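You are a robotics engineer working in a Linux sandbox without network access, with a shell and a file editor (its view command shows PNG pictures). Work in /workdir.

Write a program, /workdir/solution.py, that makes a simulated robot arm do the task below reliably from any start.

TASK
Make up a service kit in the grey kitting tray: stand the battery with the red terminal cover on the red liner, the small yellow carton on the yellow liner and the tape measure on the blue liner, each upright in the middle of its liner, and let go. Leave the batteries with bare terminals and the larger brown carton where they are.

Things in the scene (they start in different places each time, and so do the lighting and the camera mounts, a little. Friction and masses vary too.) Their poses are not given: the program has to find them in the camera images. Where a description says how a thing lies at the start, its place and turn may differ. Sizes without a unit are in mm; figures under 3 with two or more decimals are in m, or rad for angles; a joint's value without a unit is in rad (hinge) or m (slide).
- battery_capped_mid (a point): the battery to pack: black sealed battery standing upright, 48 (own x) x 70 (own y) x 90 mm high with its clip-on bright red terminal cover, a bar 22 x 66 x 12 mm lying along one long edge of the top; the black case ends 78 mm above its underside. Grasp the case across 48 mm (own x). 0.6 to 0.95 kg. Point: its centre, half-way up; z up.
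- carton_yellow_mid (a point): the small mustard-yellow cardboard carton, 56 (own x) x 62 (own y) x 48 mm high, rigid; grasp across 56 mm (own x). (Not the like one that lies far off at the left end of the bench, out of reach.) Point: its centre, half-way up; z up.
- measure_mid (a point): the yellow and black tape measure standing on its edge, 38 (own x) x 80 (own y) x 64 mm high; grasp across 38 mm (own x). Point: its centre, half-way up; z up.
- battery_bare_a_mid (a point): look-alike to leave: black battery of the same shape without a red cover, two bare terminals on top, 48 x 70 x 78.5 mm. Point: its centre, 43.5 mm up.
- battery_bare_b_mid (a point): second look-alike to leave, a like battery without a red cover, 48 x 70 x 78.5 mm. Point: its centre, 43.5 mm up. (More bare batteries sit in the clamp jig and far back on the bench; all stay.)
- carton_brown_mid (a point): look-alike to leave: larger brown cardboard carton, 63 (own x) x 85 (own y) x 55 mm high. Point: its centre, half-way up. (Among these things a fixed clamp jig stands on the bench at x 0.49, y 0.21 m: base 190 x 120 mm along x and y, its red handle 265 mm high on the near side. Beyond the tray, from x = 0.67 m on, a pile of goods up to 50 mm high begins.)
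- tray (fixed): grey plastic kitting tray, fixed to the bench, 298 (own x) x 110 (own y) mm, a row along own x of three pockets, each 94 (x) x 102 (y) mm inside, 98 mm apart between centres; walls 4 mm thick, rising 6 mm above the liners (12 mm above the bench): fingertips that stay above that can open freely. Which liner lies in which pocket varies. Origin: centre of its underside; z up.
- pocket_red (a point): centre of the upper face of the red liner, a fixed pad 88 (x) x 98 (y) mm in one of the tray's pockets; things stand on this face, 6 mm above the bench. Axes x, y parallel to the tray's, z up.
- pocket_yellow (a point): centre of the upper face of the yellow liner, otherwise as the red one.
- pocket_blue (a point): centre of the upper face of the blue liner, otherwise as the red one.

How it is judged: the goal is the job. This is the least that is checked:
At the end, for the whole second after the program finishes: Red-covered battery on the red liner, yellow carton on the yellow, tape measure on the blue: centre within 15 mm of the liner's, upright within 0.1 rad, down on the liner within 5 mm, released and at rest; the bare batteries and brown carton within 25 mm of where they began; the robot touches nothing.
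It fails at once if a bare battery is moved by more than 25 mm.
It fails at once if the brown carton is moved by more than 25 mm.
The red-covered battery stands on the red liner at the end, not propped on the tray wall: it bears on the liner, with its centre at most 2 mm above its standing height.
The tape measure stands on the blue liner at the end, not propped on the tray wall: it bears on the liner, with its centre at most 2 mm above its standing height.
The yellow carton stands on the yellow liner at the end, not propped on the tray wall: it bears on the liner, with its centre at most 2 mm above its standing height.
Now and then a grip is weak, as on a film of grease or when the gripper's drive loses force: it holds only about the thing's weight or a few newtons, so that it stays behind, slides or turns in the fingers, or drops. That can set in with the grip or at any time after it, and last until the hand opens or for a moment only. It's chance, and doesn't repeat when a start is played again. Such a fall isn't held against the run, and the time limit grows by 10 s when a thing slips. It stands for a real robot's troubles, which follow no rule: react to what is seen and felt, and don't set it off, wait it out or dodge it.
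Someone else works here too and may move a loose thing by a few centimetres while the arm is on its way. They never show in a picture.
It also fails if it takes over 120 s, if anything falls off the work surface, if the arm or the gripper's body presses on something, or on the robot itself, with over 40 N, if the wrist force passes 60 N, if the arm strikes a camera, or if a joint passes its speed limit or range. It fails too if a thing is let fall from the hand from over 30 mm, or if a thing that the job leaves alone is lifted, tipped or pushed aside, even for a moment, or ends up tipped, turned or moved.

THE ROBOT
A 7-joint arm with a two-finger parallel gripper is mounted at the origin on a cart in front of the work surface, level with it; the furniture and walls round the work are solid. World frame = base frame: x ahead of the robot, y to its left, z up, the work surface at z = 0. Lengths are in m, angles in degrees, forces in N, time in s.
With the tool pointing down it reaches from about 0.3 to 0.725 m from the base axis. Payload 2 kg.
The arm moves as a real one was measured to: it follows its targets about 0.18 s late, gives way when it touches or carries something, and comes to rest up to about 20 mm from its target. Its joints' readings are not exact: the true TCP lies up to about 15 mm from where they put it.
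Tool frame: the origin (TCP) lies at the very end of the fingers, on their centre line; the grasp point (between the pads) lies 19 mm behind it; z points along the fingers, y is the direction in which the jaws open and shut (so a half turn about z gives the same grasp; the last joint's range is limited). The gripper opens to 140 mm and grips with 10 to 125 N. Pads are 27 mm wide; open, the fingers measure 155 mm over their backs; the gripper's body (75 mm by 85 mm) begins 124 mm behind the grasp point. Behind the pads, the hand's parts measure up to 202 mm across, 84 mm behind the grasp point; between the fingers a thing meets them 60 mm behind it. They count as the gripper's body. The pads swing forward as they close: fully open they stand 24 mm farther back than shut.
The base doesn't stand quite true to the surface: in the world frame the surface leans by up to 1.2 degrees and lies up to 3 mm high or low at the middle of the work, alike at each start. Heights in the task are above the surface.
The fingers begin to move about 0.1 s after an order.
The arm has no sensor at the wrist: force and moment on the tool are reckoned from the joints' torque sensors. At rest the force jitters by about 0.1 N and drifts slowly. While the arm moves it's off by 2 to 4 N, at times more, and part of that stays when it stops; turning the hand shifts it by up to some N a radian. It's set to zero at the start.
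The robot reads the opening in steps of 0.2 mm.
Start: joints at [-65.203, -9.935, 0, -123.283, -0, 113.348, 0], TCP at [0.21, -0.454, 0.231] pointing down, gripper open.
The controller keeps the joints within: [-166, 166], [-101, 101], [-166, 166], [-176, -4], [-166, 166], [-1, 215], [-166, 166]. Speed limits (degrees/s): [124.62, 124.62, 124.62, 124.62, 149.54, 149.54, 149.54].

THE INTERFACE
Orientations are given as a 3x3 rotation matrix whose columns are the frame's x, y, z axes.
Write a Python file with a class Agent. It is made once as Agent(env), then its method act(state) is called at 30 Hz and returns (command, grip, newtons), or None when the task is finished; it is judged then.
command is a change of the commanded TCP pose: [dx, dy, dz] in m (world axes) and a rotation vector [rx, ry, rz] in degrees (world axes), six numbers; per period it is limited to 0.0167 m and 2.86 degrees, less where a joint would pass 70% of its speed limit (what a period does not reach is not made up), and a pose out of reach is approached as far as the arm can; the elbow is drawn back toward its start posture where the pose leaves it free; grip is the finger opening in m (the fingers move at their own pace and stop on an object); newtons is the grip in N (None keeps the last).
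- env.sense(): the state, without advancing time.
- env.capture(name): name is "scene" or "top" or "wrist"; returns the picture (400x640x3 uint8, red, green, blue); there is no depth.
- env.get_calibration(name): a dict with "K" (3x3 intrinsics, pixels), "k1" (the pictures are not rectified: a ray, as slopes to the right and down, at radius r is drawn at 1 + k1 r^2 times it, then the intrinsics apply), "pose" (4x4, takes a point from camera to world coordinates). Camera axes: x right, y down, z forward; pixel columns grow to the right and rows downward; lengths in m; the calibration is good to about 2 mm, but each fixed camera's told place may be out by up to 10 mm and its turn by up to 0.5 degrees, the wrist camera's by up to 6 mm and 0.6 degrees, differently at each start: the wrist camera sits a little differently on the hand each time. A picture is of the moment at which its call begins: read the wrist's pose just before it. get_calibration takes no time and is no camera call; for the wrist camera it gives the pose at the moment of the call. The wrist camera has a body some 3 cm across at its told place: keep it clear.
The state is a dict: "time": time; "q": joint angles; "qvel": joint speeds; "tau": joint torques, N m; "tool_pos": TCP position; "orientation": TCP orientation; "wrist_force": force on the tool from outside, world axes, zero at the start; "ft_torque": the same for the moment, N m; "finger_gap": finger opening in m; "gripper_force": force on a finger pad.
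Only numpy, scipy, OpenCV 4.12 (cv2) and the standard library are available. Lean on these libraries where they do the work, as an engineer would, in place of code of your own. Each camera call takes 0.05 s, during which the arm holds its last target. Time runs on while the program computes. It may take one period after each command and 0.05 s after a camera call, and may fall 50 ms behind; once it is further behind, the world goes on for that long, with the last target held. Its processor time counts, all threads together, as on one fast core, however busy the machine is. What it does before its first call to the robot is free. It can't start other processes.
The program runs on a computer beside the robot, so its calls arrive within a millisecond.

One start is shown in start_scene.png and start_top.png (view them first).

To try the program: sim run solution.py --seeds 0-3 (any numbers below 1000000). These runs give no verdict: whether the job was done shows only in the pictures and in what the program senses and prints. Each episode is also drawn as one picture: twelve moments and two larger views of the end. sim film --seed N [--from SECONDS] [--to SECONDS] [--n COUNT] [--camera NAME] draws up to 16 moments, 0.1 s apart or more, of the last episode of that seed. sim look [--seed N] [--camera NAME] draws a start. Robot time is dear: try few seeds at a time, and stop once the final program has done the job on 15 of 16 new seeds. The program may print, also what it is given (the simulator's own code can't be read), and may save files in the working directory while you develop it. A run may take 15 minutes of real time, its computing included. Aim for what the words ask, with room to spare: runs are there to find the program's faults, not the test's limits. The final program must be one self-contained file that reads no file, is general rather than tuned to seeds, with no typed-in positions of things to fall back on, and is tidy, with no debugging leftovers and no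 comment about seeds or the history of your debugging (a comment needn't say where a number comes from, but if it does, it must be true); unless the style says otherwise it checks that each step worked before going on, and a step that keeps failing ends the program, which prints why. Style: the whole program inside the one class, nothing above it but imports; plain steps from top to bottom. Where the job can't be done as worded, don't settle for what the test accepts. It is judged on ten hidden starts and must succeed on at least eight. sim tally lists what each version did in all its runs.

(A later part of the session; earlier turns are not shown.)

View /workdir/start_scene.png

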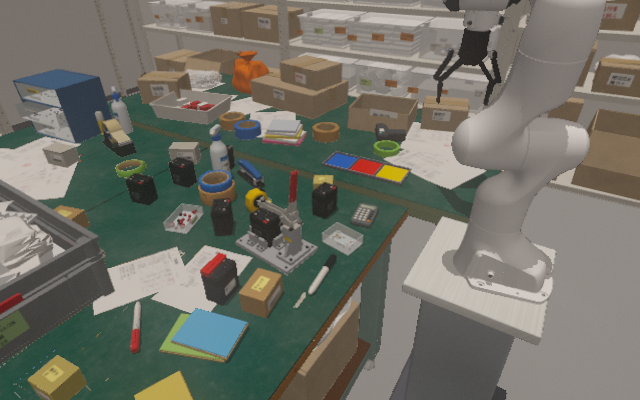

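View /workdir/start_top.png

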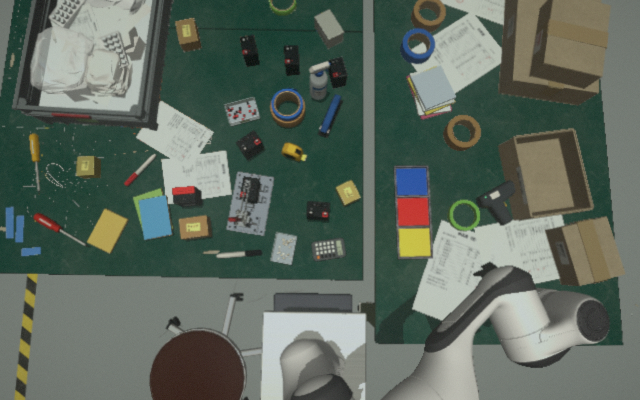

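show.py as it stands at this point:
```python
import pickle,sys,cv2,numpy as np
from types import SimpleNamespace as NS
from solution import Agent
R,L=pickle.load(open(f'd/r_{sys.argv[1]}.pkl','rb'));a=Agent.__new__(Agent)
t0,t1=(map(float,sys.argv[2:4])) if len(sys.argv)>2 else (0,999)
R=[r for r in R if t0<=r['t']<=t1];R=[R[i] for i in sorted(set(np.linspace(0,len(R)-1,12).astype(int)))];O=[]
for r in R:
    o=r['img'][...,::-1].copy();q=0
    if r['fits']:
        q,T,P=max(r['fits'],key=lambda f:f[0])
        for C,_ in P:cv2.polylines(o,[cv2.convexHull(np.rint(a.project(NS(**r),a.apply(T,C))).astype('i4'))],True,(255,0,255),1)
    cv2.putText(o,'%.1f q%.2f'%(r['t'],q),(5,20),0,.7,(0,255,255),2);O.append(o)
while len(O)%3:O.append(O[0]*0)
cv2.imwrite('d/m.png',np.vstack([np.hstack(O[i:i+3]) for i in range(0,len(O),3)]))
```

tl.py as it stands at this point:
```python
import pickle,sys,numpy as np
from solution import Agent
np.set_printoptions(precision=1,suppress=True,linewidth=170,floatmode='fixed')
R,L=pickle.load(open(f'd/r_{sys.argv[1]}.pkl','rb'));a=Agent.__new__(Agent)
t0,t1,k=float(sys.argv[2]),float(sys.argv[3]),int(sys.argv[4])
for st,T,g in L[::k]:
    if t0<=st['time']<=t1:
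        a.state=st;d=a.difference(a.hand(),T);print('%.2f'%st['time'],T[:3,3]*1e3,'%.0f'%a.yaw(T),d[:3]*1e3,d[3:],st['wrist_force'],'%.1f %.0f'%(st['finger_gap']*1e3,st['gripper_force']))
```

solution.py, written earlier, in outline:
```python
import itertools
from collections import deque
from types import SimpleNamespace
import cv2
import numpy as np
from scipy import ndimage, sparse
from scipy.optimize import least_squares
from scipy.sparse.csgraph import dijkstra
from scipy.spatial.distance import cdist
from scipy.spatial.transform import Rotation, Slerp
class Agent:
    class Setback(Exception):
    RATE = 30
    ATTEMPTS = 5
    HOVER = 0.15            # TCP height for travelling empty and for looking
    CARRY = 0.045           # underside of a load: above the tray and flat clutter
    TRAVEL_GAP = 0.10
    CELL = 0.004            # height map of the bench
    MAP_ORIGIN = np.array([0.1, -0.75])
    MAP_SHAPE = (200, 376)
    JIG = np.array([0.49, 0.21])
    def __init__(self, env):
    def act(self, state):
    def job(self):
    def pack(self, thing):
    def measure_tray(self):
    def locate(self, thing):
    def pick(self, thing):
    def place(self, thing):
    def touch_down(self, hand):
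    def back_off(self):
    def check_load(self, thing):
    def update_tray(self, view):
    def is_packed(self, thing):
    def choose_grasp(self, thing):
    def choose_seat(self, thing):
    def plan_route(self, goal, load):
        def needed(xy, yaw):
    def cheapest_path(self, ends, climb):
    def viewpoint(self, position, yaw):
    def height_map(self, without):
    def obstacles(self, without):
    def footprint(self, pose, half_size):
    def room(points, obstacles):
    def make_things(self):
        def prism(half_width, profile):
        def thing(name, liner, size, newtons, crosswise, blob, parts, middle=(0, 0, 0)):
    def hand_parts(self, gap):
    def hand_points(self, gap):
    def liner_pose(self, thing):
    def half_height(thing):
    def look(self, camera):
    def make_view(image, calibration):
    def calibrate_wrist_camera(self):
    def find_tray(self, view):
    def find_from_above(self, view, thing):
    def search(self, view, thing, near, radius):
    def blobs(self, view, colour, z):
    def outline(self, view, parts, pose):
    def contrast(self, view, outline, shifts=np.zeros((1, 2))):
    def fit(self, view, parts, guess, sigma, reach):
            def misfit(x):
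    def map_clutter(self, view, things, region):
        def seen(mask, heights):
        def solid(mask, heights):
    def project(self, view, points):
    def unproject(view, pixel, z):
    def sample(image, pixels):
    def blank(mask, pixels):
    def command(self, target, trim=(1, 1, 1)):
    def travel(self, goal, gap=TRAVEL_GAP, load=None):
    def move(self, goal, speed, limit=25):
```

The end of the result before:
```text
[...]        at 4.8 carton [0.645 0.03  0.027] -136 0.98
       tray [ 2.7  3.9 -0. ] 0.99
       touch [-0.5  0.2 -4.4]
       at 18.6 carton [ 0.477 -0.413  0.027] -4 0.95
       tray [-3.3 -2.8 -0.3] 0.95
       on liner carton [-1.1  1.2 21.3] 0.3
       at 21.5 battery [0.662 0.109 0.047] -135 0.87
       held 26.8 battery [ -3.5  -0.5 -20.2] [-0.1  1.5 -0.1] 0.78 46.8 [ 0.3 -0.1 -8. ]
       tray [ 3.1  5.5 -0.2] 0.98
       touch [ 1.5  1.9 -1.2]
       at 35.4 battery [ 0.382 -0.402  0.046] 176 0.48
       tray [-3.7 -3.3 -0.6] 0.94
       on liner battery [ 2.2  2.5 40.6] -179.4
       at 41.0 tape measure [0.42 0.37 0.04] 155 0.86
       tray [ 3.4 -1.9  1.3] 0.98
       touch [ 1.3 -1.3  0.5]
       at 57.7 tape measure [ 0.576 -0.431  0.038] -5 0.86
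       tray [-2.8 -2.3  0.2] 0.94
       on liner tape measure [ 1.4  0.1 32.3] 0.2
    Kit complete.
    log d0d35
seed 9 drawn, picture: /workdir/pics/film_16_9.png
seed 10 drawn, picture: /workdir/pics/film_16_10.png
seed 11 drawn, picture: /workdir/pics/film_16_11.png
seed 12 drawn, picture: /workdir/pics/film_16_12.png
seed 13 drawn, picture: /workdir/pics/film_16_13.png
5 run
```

```bash
cd /workdir; python3 show.py ae966 3 37; python3 tl.py 6d470 45 47.5 2
```

View /workdir/d/m.png

View /workdir/pics/film_16_9.png

```text
45.06 [560.1 368.6  36.2] 66 [ 2.9  2.4 19.2] [0.1 0.1 0.0] [1.6 1.6 0.4] 67.9 0
45.12 [560.1 368.6  32.2] 66 [ 3.0  2.6 16.9] [0.1 0.1 0.0] [0.9 1.8 0.1] 67.9 0
45.19 [560.1 368.6  29.4] 66 [ 2.9  2.5 13.5] [0.0 0.1 0.0] [1.0 1.4 0.1] 67.9 0
45.26 [560.1 368.6  27.7] 66 [2.5 2.3 9.4] [0.0 0.1 0.0] [1.4 1.0 0.0] 67.9 0
45.33 [560.1 368.6  27.3] 66 [2.0 1.9 5.0] [0.0 0.2 0.0] [ 1.3  1.2 -0.7] 67.9 0
45.39 [560.1 368.6  27.3] 66 [1.5 1.4 1.3] [-0.0  0.2  0.0] [ 1.2  1.1 -1.0] 67.9 0
45.46 [560.1 368.6  27.3] 66 [ 1.1  1.0 -0.8] [-0.0  0.2  0.0] [ 1.4  0.8 -1.0] 67.9 0
45.52 [560.1 368.6  27.3] 66 [ 0.9  0.8 -1.5] [-0.0  0.2  0.0] [ 1.3  0.6 -0.7] 67.9 0
45.59 [560.1 368.6  27.3] 66 [ 1.0  0.9 -1.6] [-0.0  0.1  0.0] [ 1.5  0.6 -0.4] 62.1 0
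45.66 [560.1 368.6  27.3] 66 [ 1.2  1.1 -1.6] [-0.0  0.1  0.0] [ 1.3  0.6 -0.7] 45.7 0
45.73 [560.1 368.6  27.3] 66 [ 1.6  1.6 -0.8] [0.1 0.0 0.0] [ 1.1  0.6 -1.4] 36.8 49
45.79 [560.1 368.6  27.3] 66 [ 1.5  1.6 -0.9] [0.1 0.0 0.0] [ 1.2  0.7 -2.6] 36.8 49
45.86 [560.1 368.6  27.3] 66 [ 1.3  1.4 -1.2] [0.1 0.1 0.0] [1.1 1.3 0.7] 36.8 49
45.92 [560.1 368.6  28.6] 66 [ 1.2  1.4 -2.6] [ 0.1  0.1 -0.0] [ 1.1  0.7 -1.5] 37.5 36
45.99 [560.1 368.6  31.7] 66 [ 1.2  1.4 -5.8] [0.1 0.1 0.0] [ 1.3  0.8 -0.9] 38.1 15
46.06 [560.1 368.6  36.6] 66 [  1.2   1.4 -10.7] [0.0 0.1 0.0] [ 1.1  0.8 -1.2] 38.1 14
46.12 [560.1 368.6  43.3] 66 [  1.2   1.4 -17.3] [0.0 0.0 0.0] [ 1.1  0.7 -2.4] 38.1 14
46.19 [560.1 368.6  51.3] 66 [  1.4   1.5 -24.9] [0.1 0.0 0.0] [ 1.1  0.4 -3.1] 38.1 14
46.26 [560.1 368.6  59.0] 66 [  2.1   1.9 -30.7] [ 0.1 -0.1  0.0] [ 0.9  0.3 -3.5] 38.1 13
46.33 [560.1 368.6  65.0] 66 [  3.7   2.8 -32.6] [ 0.3 -0.4  0.0] [ 0.9  0.4 -3.6] 38.1 12
46.39 [560.1 368.6  69.2] 66 [  5.2   3.4 -30.4] [ 0.5 -0.7 -0.0] [ 1.7  0.8 -3.2] 38.1 10
46.46 [560.1 368.6  71.6] 66 [  5.4   3.5 -24.9] [ 0.6 -0.8 -0.0] [ 1.7  1.0 -2.6] 37.9 10
46.52 [560.1 368.6  72.3] 66 [  5.1   3.0 -17.1] [ 0.6 -0.9 -0.0] [ 2.6  1.3 -1.3] 37.5 14
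46.59 [560.1 368.6  72.3] 66 [ 4.7  2.4 -9.0] [ 0.6 -1.0 -0.0] [1.4 1.3 4.9] 34.6 14
46.66 [560.1 368.6  72.3] 66 [5.1 2.8 0.8] [ 0.7 -1.2 -0.1] [2.6 1.3 2.0] 17.4 0
46.77 [560.1 368.6  72.3] 66 [2.9 1.5 8.7] [ 0.5 -1.0 -0.1] [2.4 1.6 1.4] 0.0 0
46.84 [560.1 368.6  72.3] 66 [1.8 0.8 8.6] [ 0.4 -0.8 -0.0] [2.1 1.8 1.0] 0.0 0
46.91 [560.1 368.6  72.3] 66 [1.0 0.1 7.8] [ 0.3 -0.7 -0.0] [2.2 2.0 1.1] 14.1 0
46.98 [560.1 368.6  72.3] 66 [ 0.7 -0.2  7.3] [ 0.2 -0.6 -0.0] [2.0 1.8 1.2] 24.0 0
47.04 [560.1 368.6  72.3] 66 [ 0.6 -0.4  7.1] [ 0.2 -0.6 -0.0] [2.1 1.7 1.2] 24.2 0
47.11 [560.1 368.6  72.3] 66 [ 0.6 -0.5  7.0] [ 0.2 -0.6 -0.0] [2.4 1.7 1.4] 24.2 0
47.17 [560.1 368.6  74.5] 66 [ 0.6 -0.5  4.8] [ 0.2 -0.6 -0.0] [2.3 1.8 1.5] 24.2 0
47.24 [560.1 368.6  79.7] 66 [ 0.5 -0.6 -0.5] [ 0.2 -0.6 -0.0] [2.3 1.7 1.5] 24.2 0
47.31 [560.1 368.6  87.8] 66 [ 0.1 -0.7 -8.7] [ 0.2 -0.5 -0.0] [2.0 2.0 1.6] 24.2 0
47.38 [560.1 368.6  97.3] 66 [ -0.6  -1.0 -18.3] [ 0.1 -0.4 -0.0] [2.0 1.6 1.3] 24.2 0
47.44 [560.1 368.6 106.1] 66 [ -1.3  -1.4 -26.3] [ 0.0 -0.2 -0.0] [1.3 1.4 0.5] 24.2 0
```

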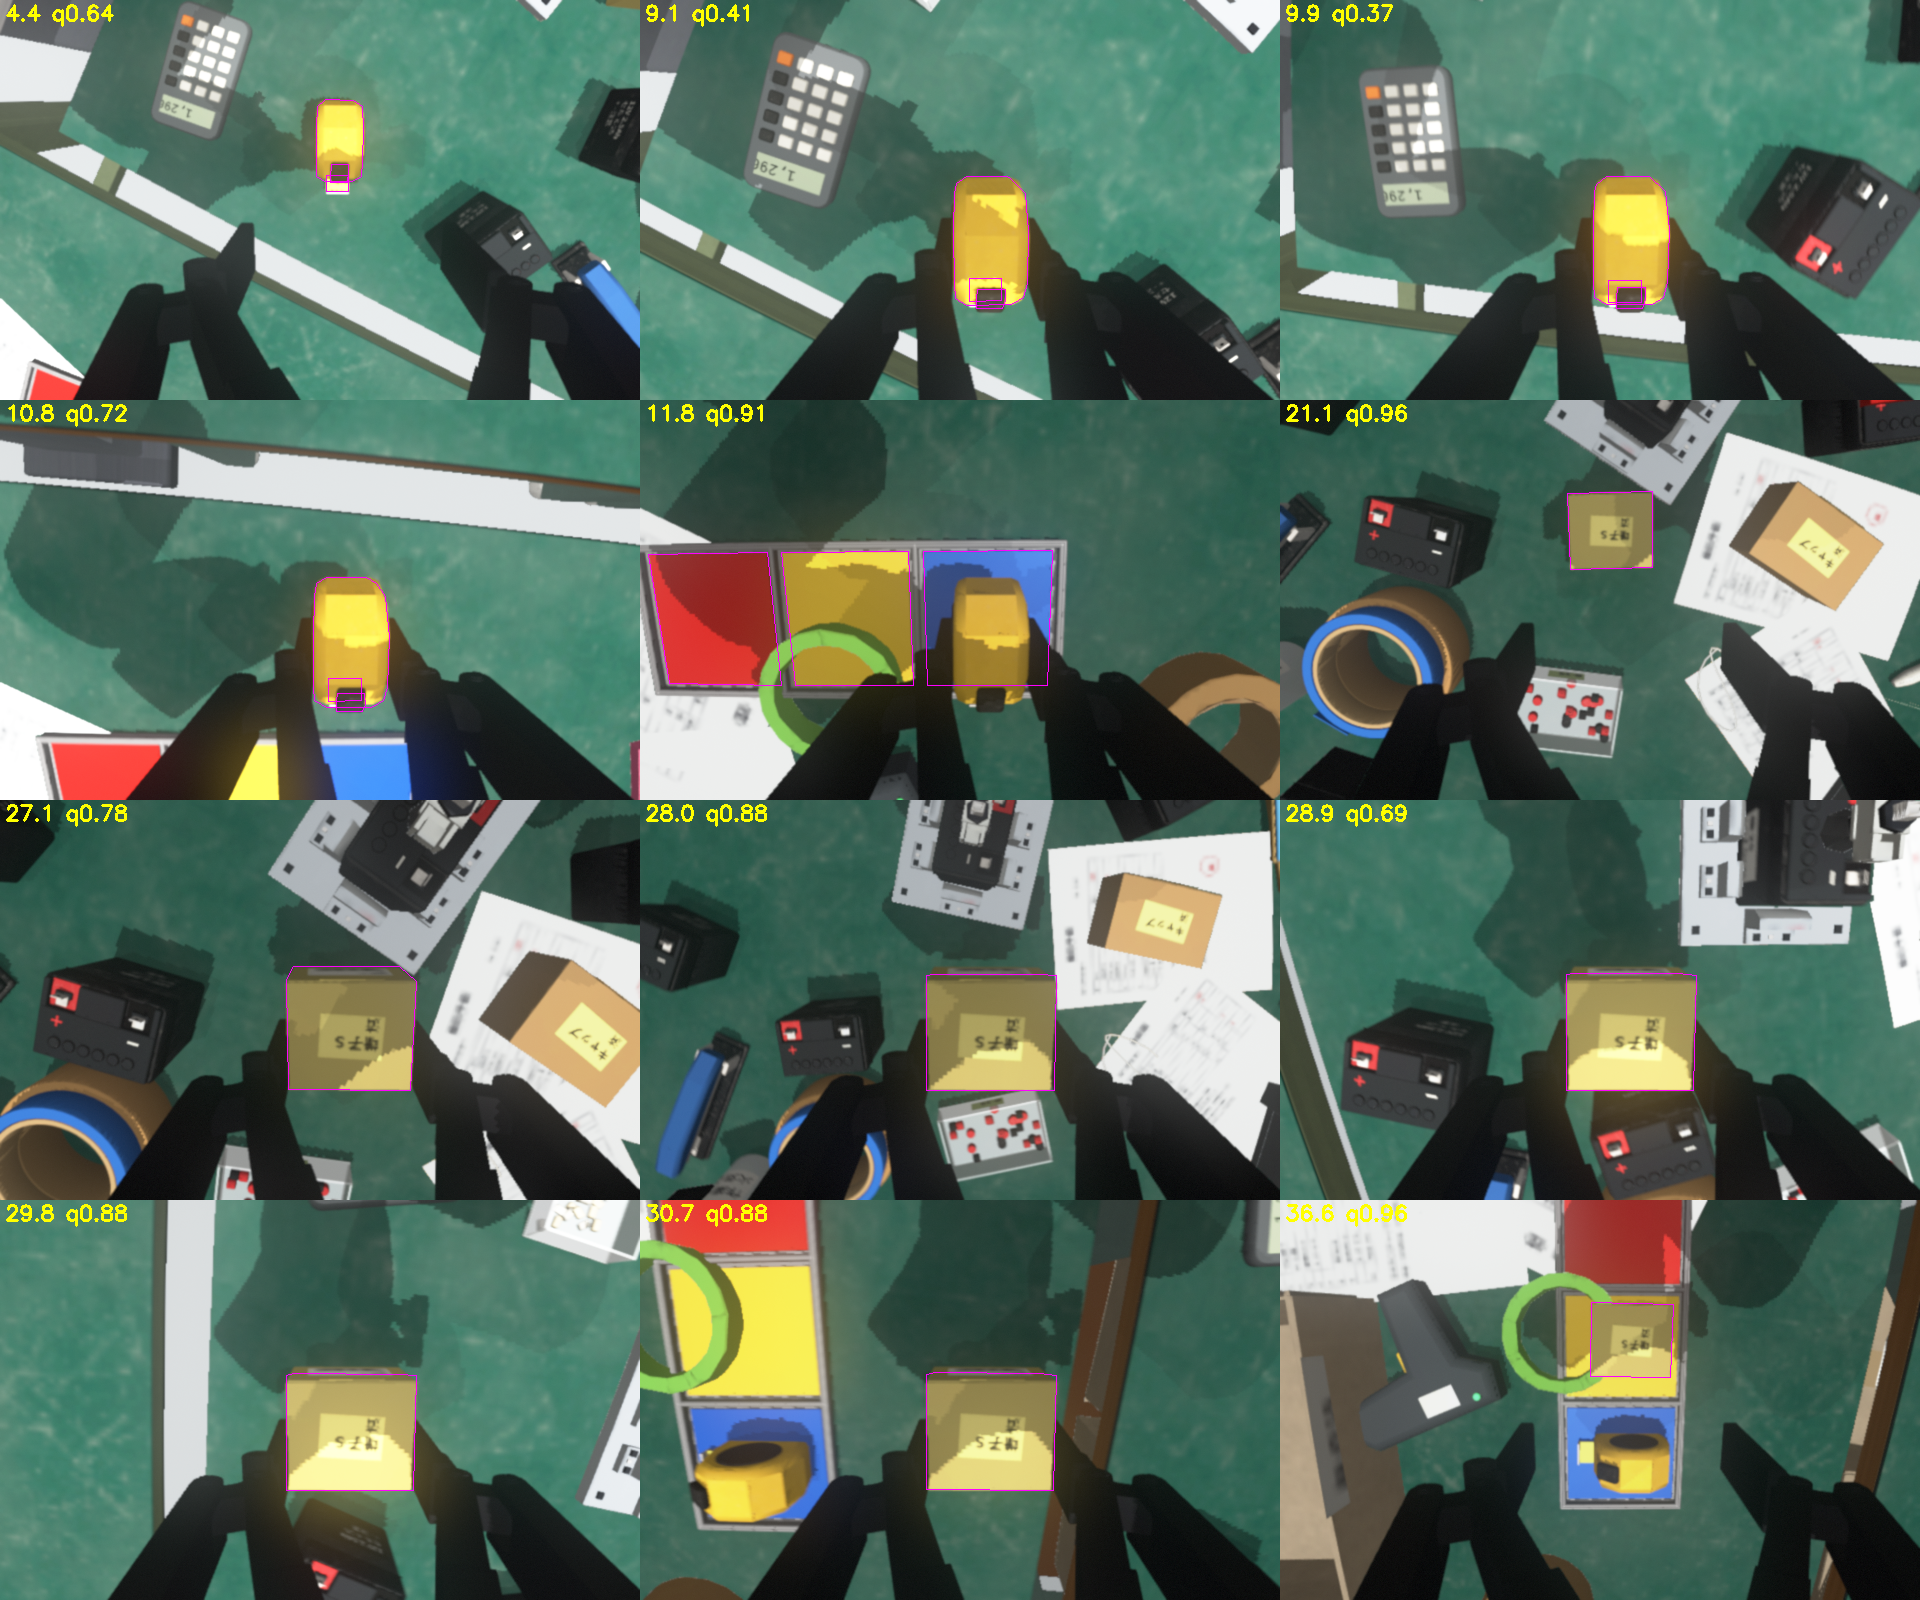

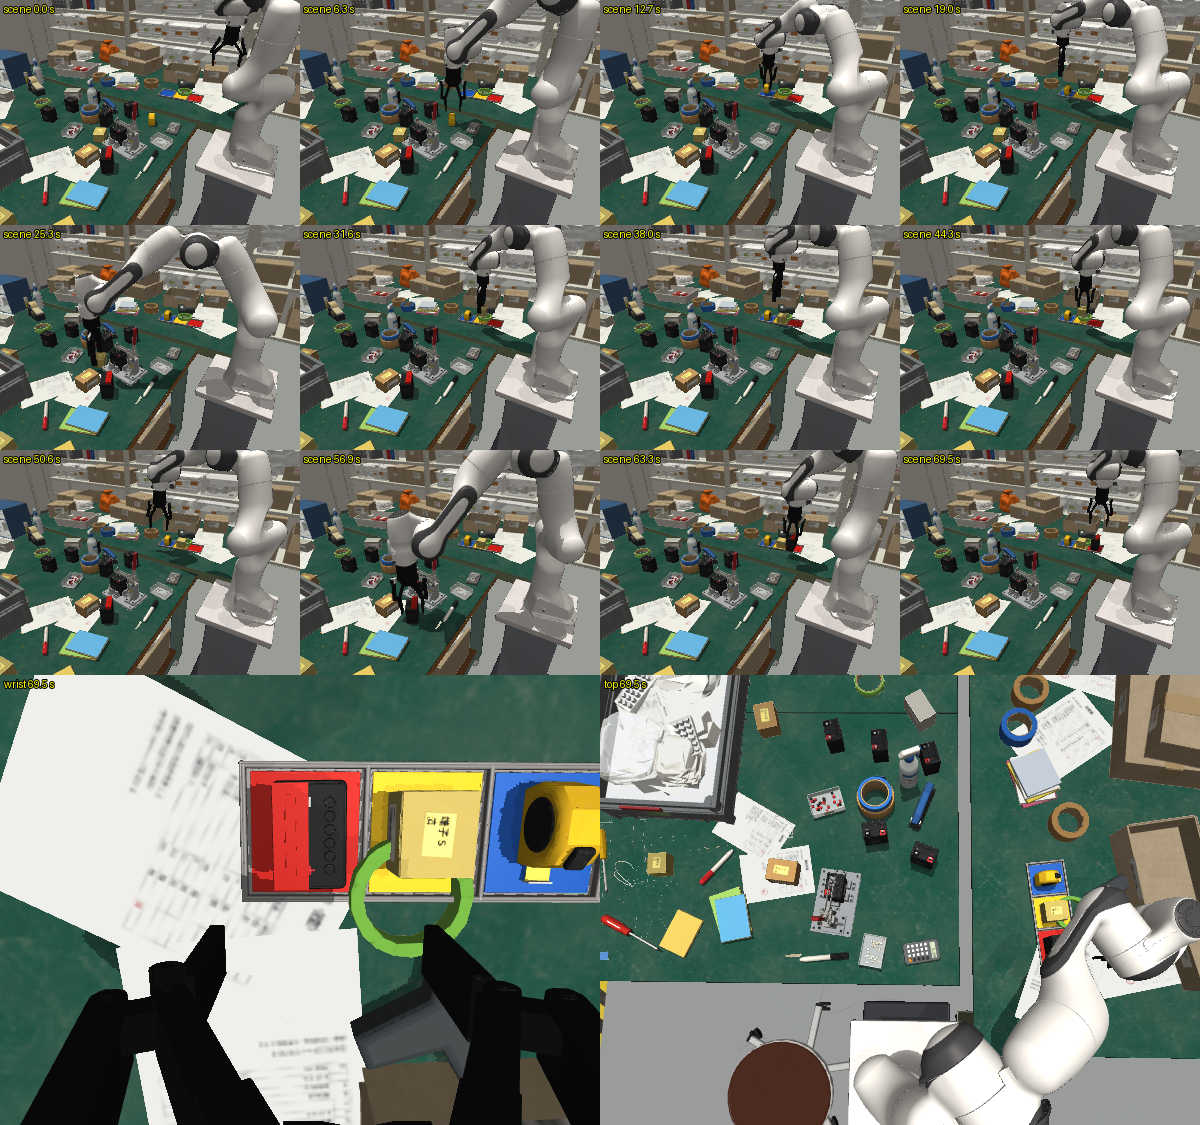

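```bash
cd /workdir; cat > lat.py <<'E'
import pickle,sys,glob,numpy as np
for f in sys.argv[1:]:
    R,L=pickle.load(open(f'd/r_{f}.pkl','rb'))
    T=np.array([l[1][:3,3] for l in L]);P=np.array([l[0]['tool_pos'] for l in L]);G=np.array([l[2] for l in L])
    still=np.r_[[False]*10,np.linalg.norm(T[10:,:2]-T[:-10,:2],axis=1)<.002]&(P[:,2]<.085)&(G>0)
    e=np.linalg.norm((P-T)[:,:2],axis=1)*1e3
    from scipy.ndimage import label
    l,n=label(still);print(f,' '.join('%s%.1f'%('d' if P[l==k][0,2]>P[l==k][-1,2] else 'u',e[l==k].max()) for k in range(1,n+1) if (l==k).sum()>8))
E
python3 lat.py ae966 7a1c9 6d470 64931 d0d35
cat > roomtest.py <<'E'
import pickle,cv2,numpy as np,time,sys,glob
from solution import Agent
D=pickle.load(open('d/s000.pkl','rb'))
class Env:
    def sense(s):return D['state']
for i in list(range(1,7))+list(range(9,33)):
    a=Agent(Env());v=a.make_view(cv2.imread(f'pics/look_{i}.png')[...,::-1],D['top_cal'])
    a.find_tray(v)
    for th in a.things:a.find_from_above(v,th)
    a.clutter=np.zeros(a.MAP_SHAPE);a.map_clutter(v,a.things,np.ones(a.MAP_SHAPE,bool))
    print(i,[(round(g.room*1e3),round((g.opening-g.width)*500),round(g.width*1e3)) for g in map(a.choose_grasp,a.things)])
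E
python3 roomtest.py | paste - -
cat > id.py <<'E'
import pickle,numpy as np
from scipy.spatial.transform import Rotation as Rot
np.set_printoptions(precision=3,suppress=True,linewidth=170)
D,L=pickle.load(open('d/p1.pkl','rb'))
DH=[(0,.333,0),(0,0,-90),(0,.316,90),(.0825,0,90),(-.0825,.384,-90),(0,0,90),(.088,0,90)]
def jac(q,tcp):
    T=np.eye(4);J=[]
    for (a,d,al),t in zip(DH,q):
        A=np.eye(4);A[:3,:3]=Rot.from_euler('XZ',[al,t],degrees=True).as_matrix();A[:3,3]=[a,0,0]+A[:3,2]*d;T=T@A
        J.append(np.r_[np.cross(T[:3,2],tcp-T[:3,3]),T[:3,2]])
    return np.array(J).T,T
J,T=jac(L[0][2]['q'],L[0][2]['tool_pos']);print(np.linalg.inv(T)@np.r_[L[0][2]['tool_pos'],1])
t=np.array([l[2]['time'] for l in L]);Q=np.radians([l[2]['q'] for l in L]);V=np.gradient(Q,t,axis=0);A=np.gradient(V,t,axis=0)
X=[];Y=[];s=np.zeros(7);W=np.array([1,1,1,.3,.3,.3])
for i,(p,R,st) in enumerate(L[:-150]):
    if i: dq=Q[i]-Q[i-1];s=np.clip(s+dq/.002,-1,1)
    J,_=jac(st['q'],st['tool_pos']);e=np.r_[p-st['tool_pos'],Rot.from_matrix(R@st['orientation'].T).as_rotvec()]
    X.append(W[:,None]*np.hstack([J*V[i],J*A[i],J*s,J]));Y.append(e*W)
X=np.vstack(X);Y=np.concatenate(Y);c=np.linalg.solve(X.T@X+1e-3*np.eye(28),X.T@Y)
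print(c[:14].reshape(2,7),np.degrees(c[14:]).reshape(2,7),(X@c-Y).reshape(-1,6).std(0)*1e3,sep='\n')
k=np.r_[0:14,21:28];c2=np.linalg.lstsq(X[:,k],Y,rcond=None)[0];print((X[:,k]@c2-Y).reshape(-1,6).std(0)*1e3)
E
python3 id.py
```

```text
ae966 d4.4 u10.0 d7.7 d3.9 u7.0 d4.9 u11.1 d3.9 u8.9
7a1c9 d2.9 u7.8 d6.5 d3.4 u8.0 d3.3 u8.2
6d470 d4.3 d2.9 u8.0 d2.9 u8.3 d4.3 u5.3 d4.1 u8.1
64931 d3.7 d3.6 u8.4 d3.4 u10.8 d4.0 u7.7
d0d35 d6.5 d3.7 u8.3 d3.8 u9.5 d4.3 u7.9
1 [(22, 15, 70), (30, 15, 56), (47, 15, 38)]	2 [(55, 15, 48), (1000, 15, 56), (2, 11, 38)]
3 [(51, 15, 48), (1, 11, 56), (45, 15, 38)]	4 [(44, 15, 48), (16, 15, 56), (32, 15, 38)]
5 [(46, 15, 48), (61, 15, 56), (19, 15, 38)]	6 [(18, 15, 48), (64, 15, 56), (58, 15, 38)]
9 [(18, 15, 48), (47, 15, 62), (44, 15, 38)]	10 [(44, 15, 48), (1000, 15, 56), (31, 15, 38)]
11 [(43, 15, 48), (22, 15, 56), (10, 15, 66)]	12 [(25, 15, 48), (1, 11, 56), (1000, 15, 38)]
13 [(34, 15, 48), (13, 11, 56), (40, 15, 38)]	14 [(20, 15, 48), (36, 15, 56), (35, 15, 38)]
15 [(36, 15, 48), (32, 15, 56), (67, 15, 38)]	16 [(23, 15, 48), (17, 15, 56), (42, 15, 38)]
17 [(32, 15, 70), (12, 15, 56), (25, 15, 38)]	18 [(16, 15, 48), (41, 15, 56), (20, 15, 38)]
19 [(34, 15, 48), (10, 8, 62), (56, 15, 38)]	20 [(32, 15, 48), (24, 15, 62), (45, 15, 38)]
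21 [(1, 8, 48), (22, 15, 62), (29, 15, 38)]	22 [(19, 15, 48), (107, 15, 56), (23, 15, 38)]
23 [(6, 8, 48), (67, 15, 56), (55, 15, 38)]	24 [(1000, 15, 48), (23, 15, 56), (45, 15, 38)]
25 [(54, 15, 48), (7, 8, 56), (60, 15, 38)]	26 [(49, 15, 48), (18, 15, 56), (25, 15, 66)]
27 [(19, 15, 48), (35, 15, 62), (46, 15, 38)]	28 [(68, 15, 48), (56, 15, 56), (39, 15, 38)]
29 [(33, 15, 70), (9, 8, 56), (1000, 15, 38)]	30 [(22, 15, 48), (48, 15, 56), (58, 15, 38)]
31 [(41, 15, 48), (32, 15, 56), (18, 15, 66)]	32 [(18, 15, 48), (50, 15, 62), (23, 15, 38)]
[-0.    -0.     0.351  1.   ]
[[0.164 0.198 0.16  0.203 0.356 0.218 0.196]
 [0.02  0.023 0.017 0.018 0.016 0.014 0.014]]
[[ 0.167  0.174  0.148  0.111  0.188  0.428  0.515]
 [ 0.836 -0.322 -0.755  0.069  0.253 -0.184 -0.25 ]]
[3.706 3.358 2.333 2.632 2.65  2.109]
[3.82  3.749 2.603 3.147 3.221 2.679]
```

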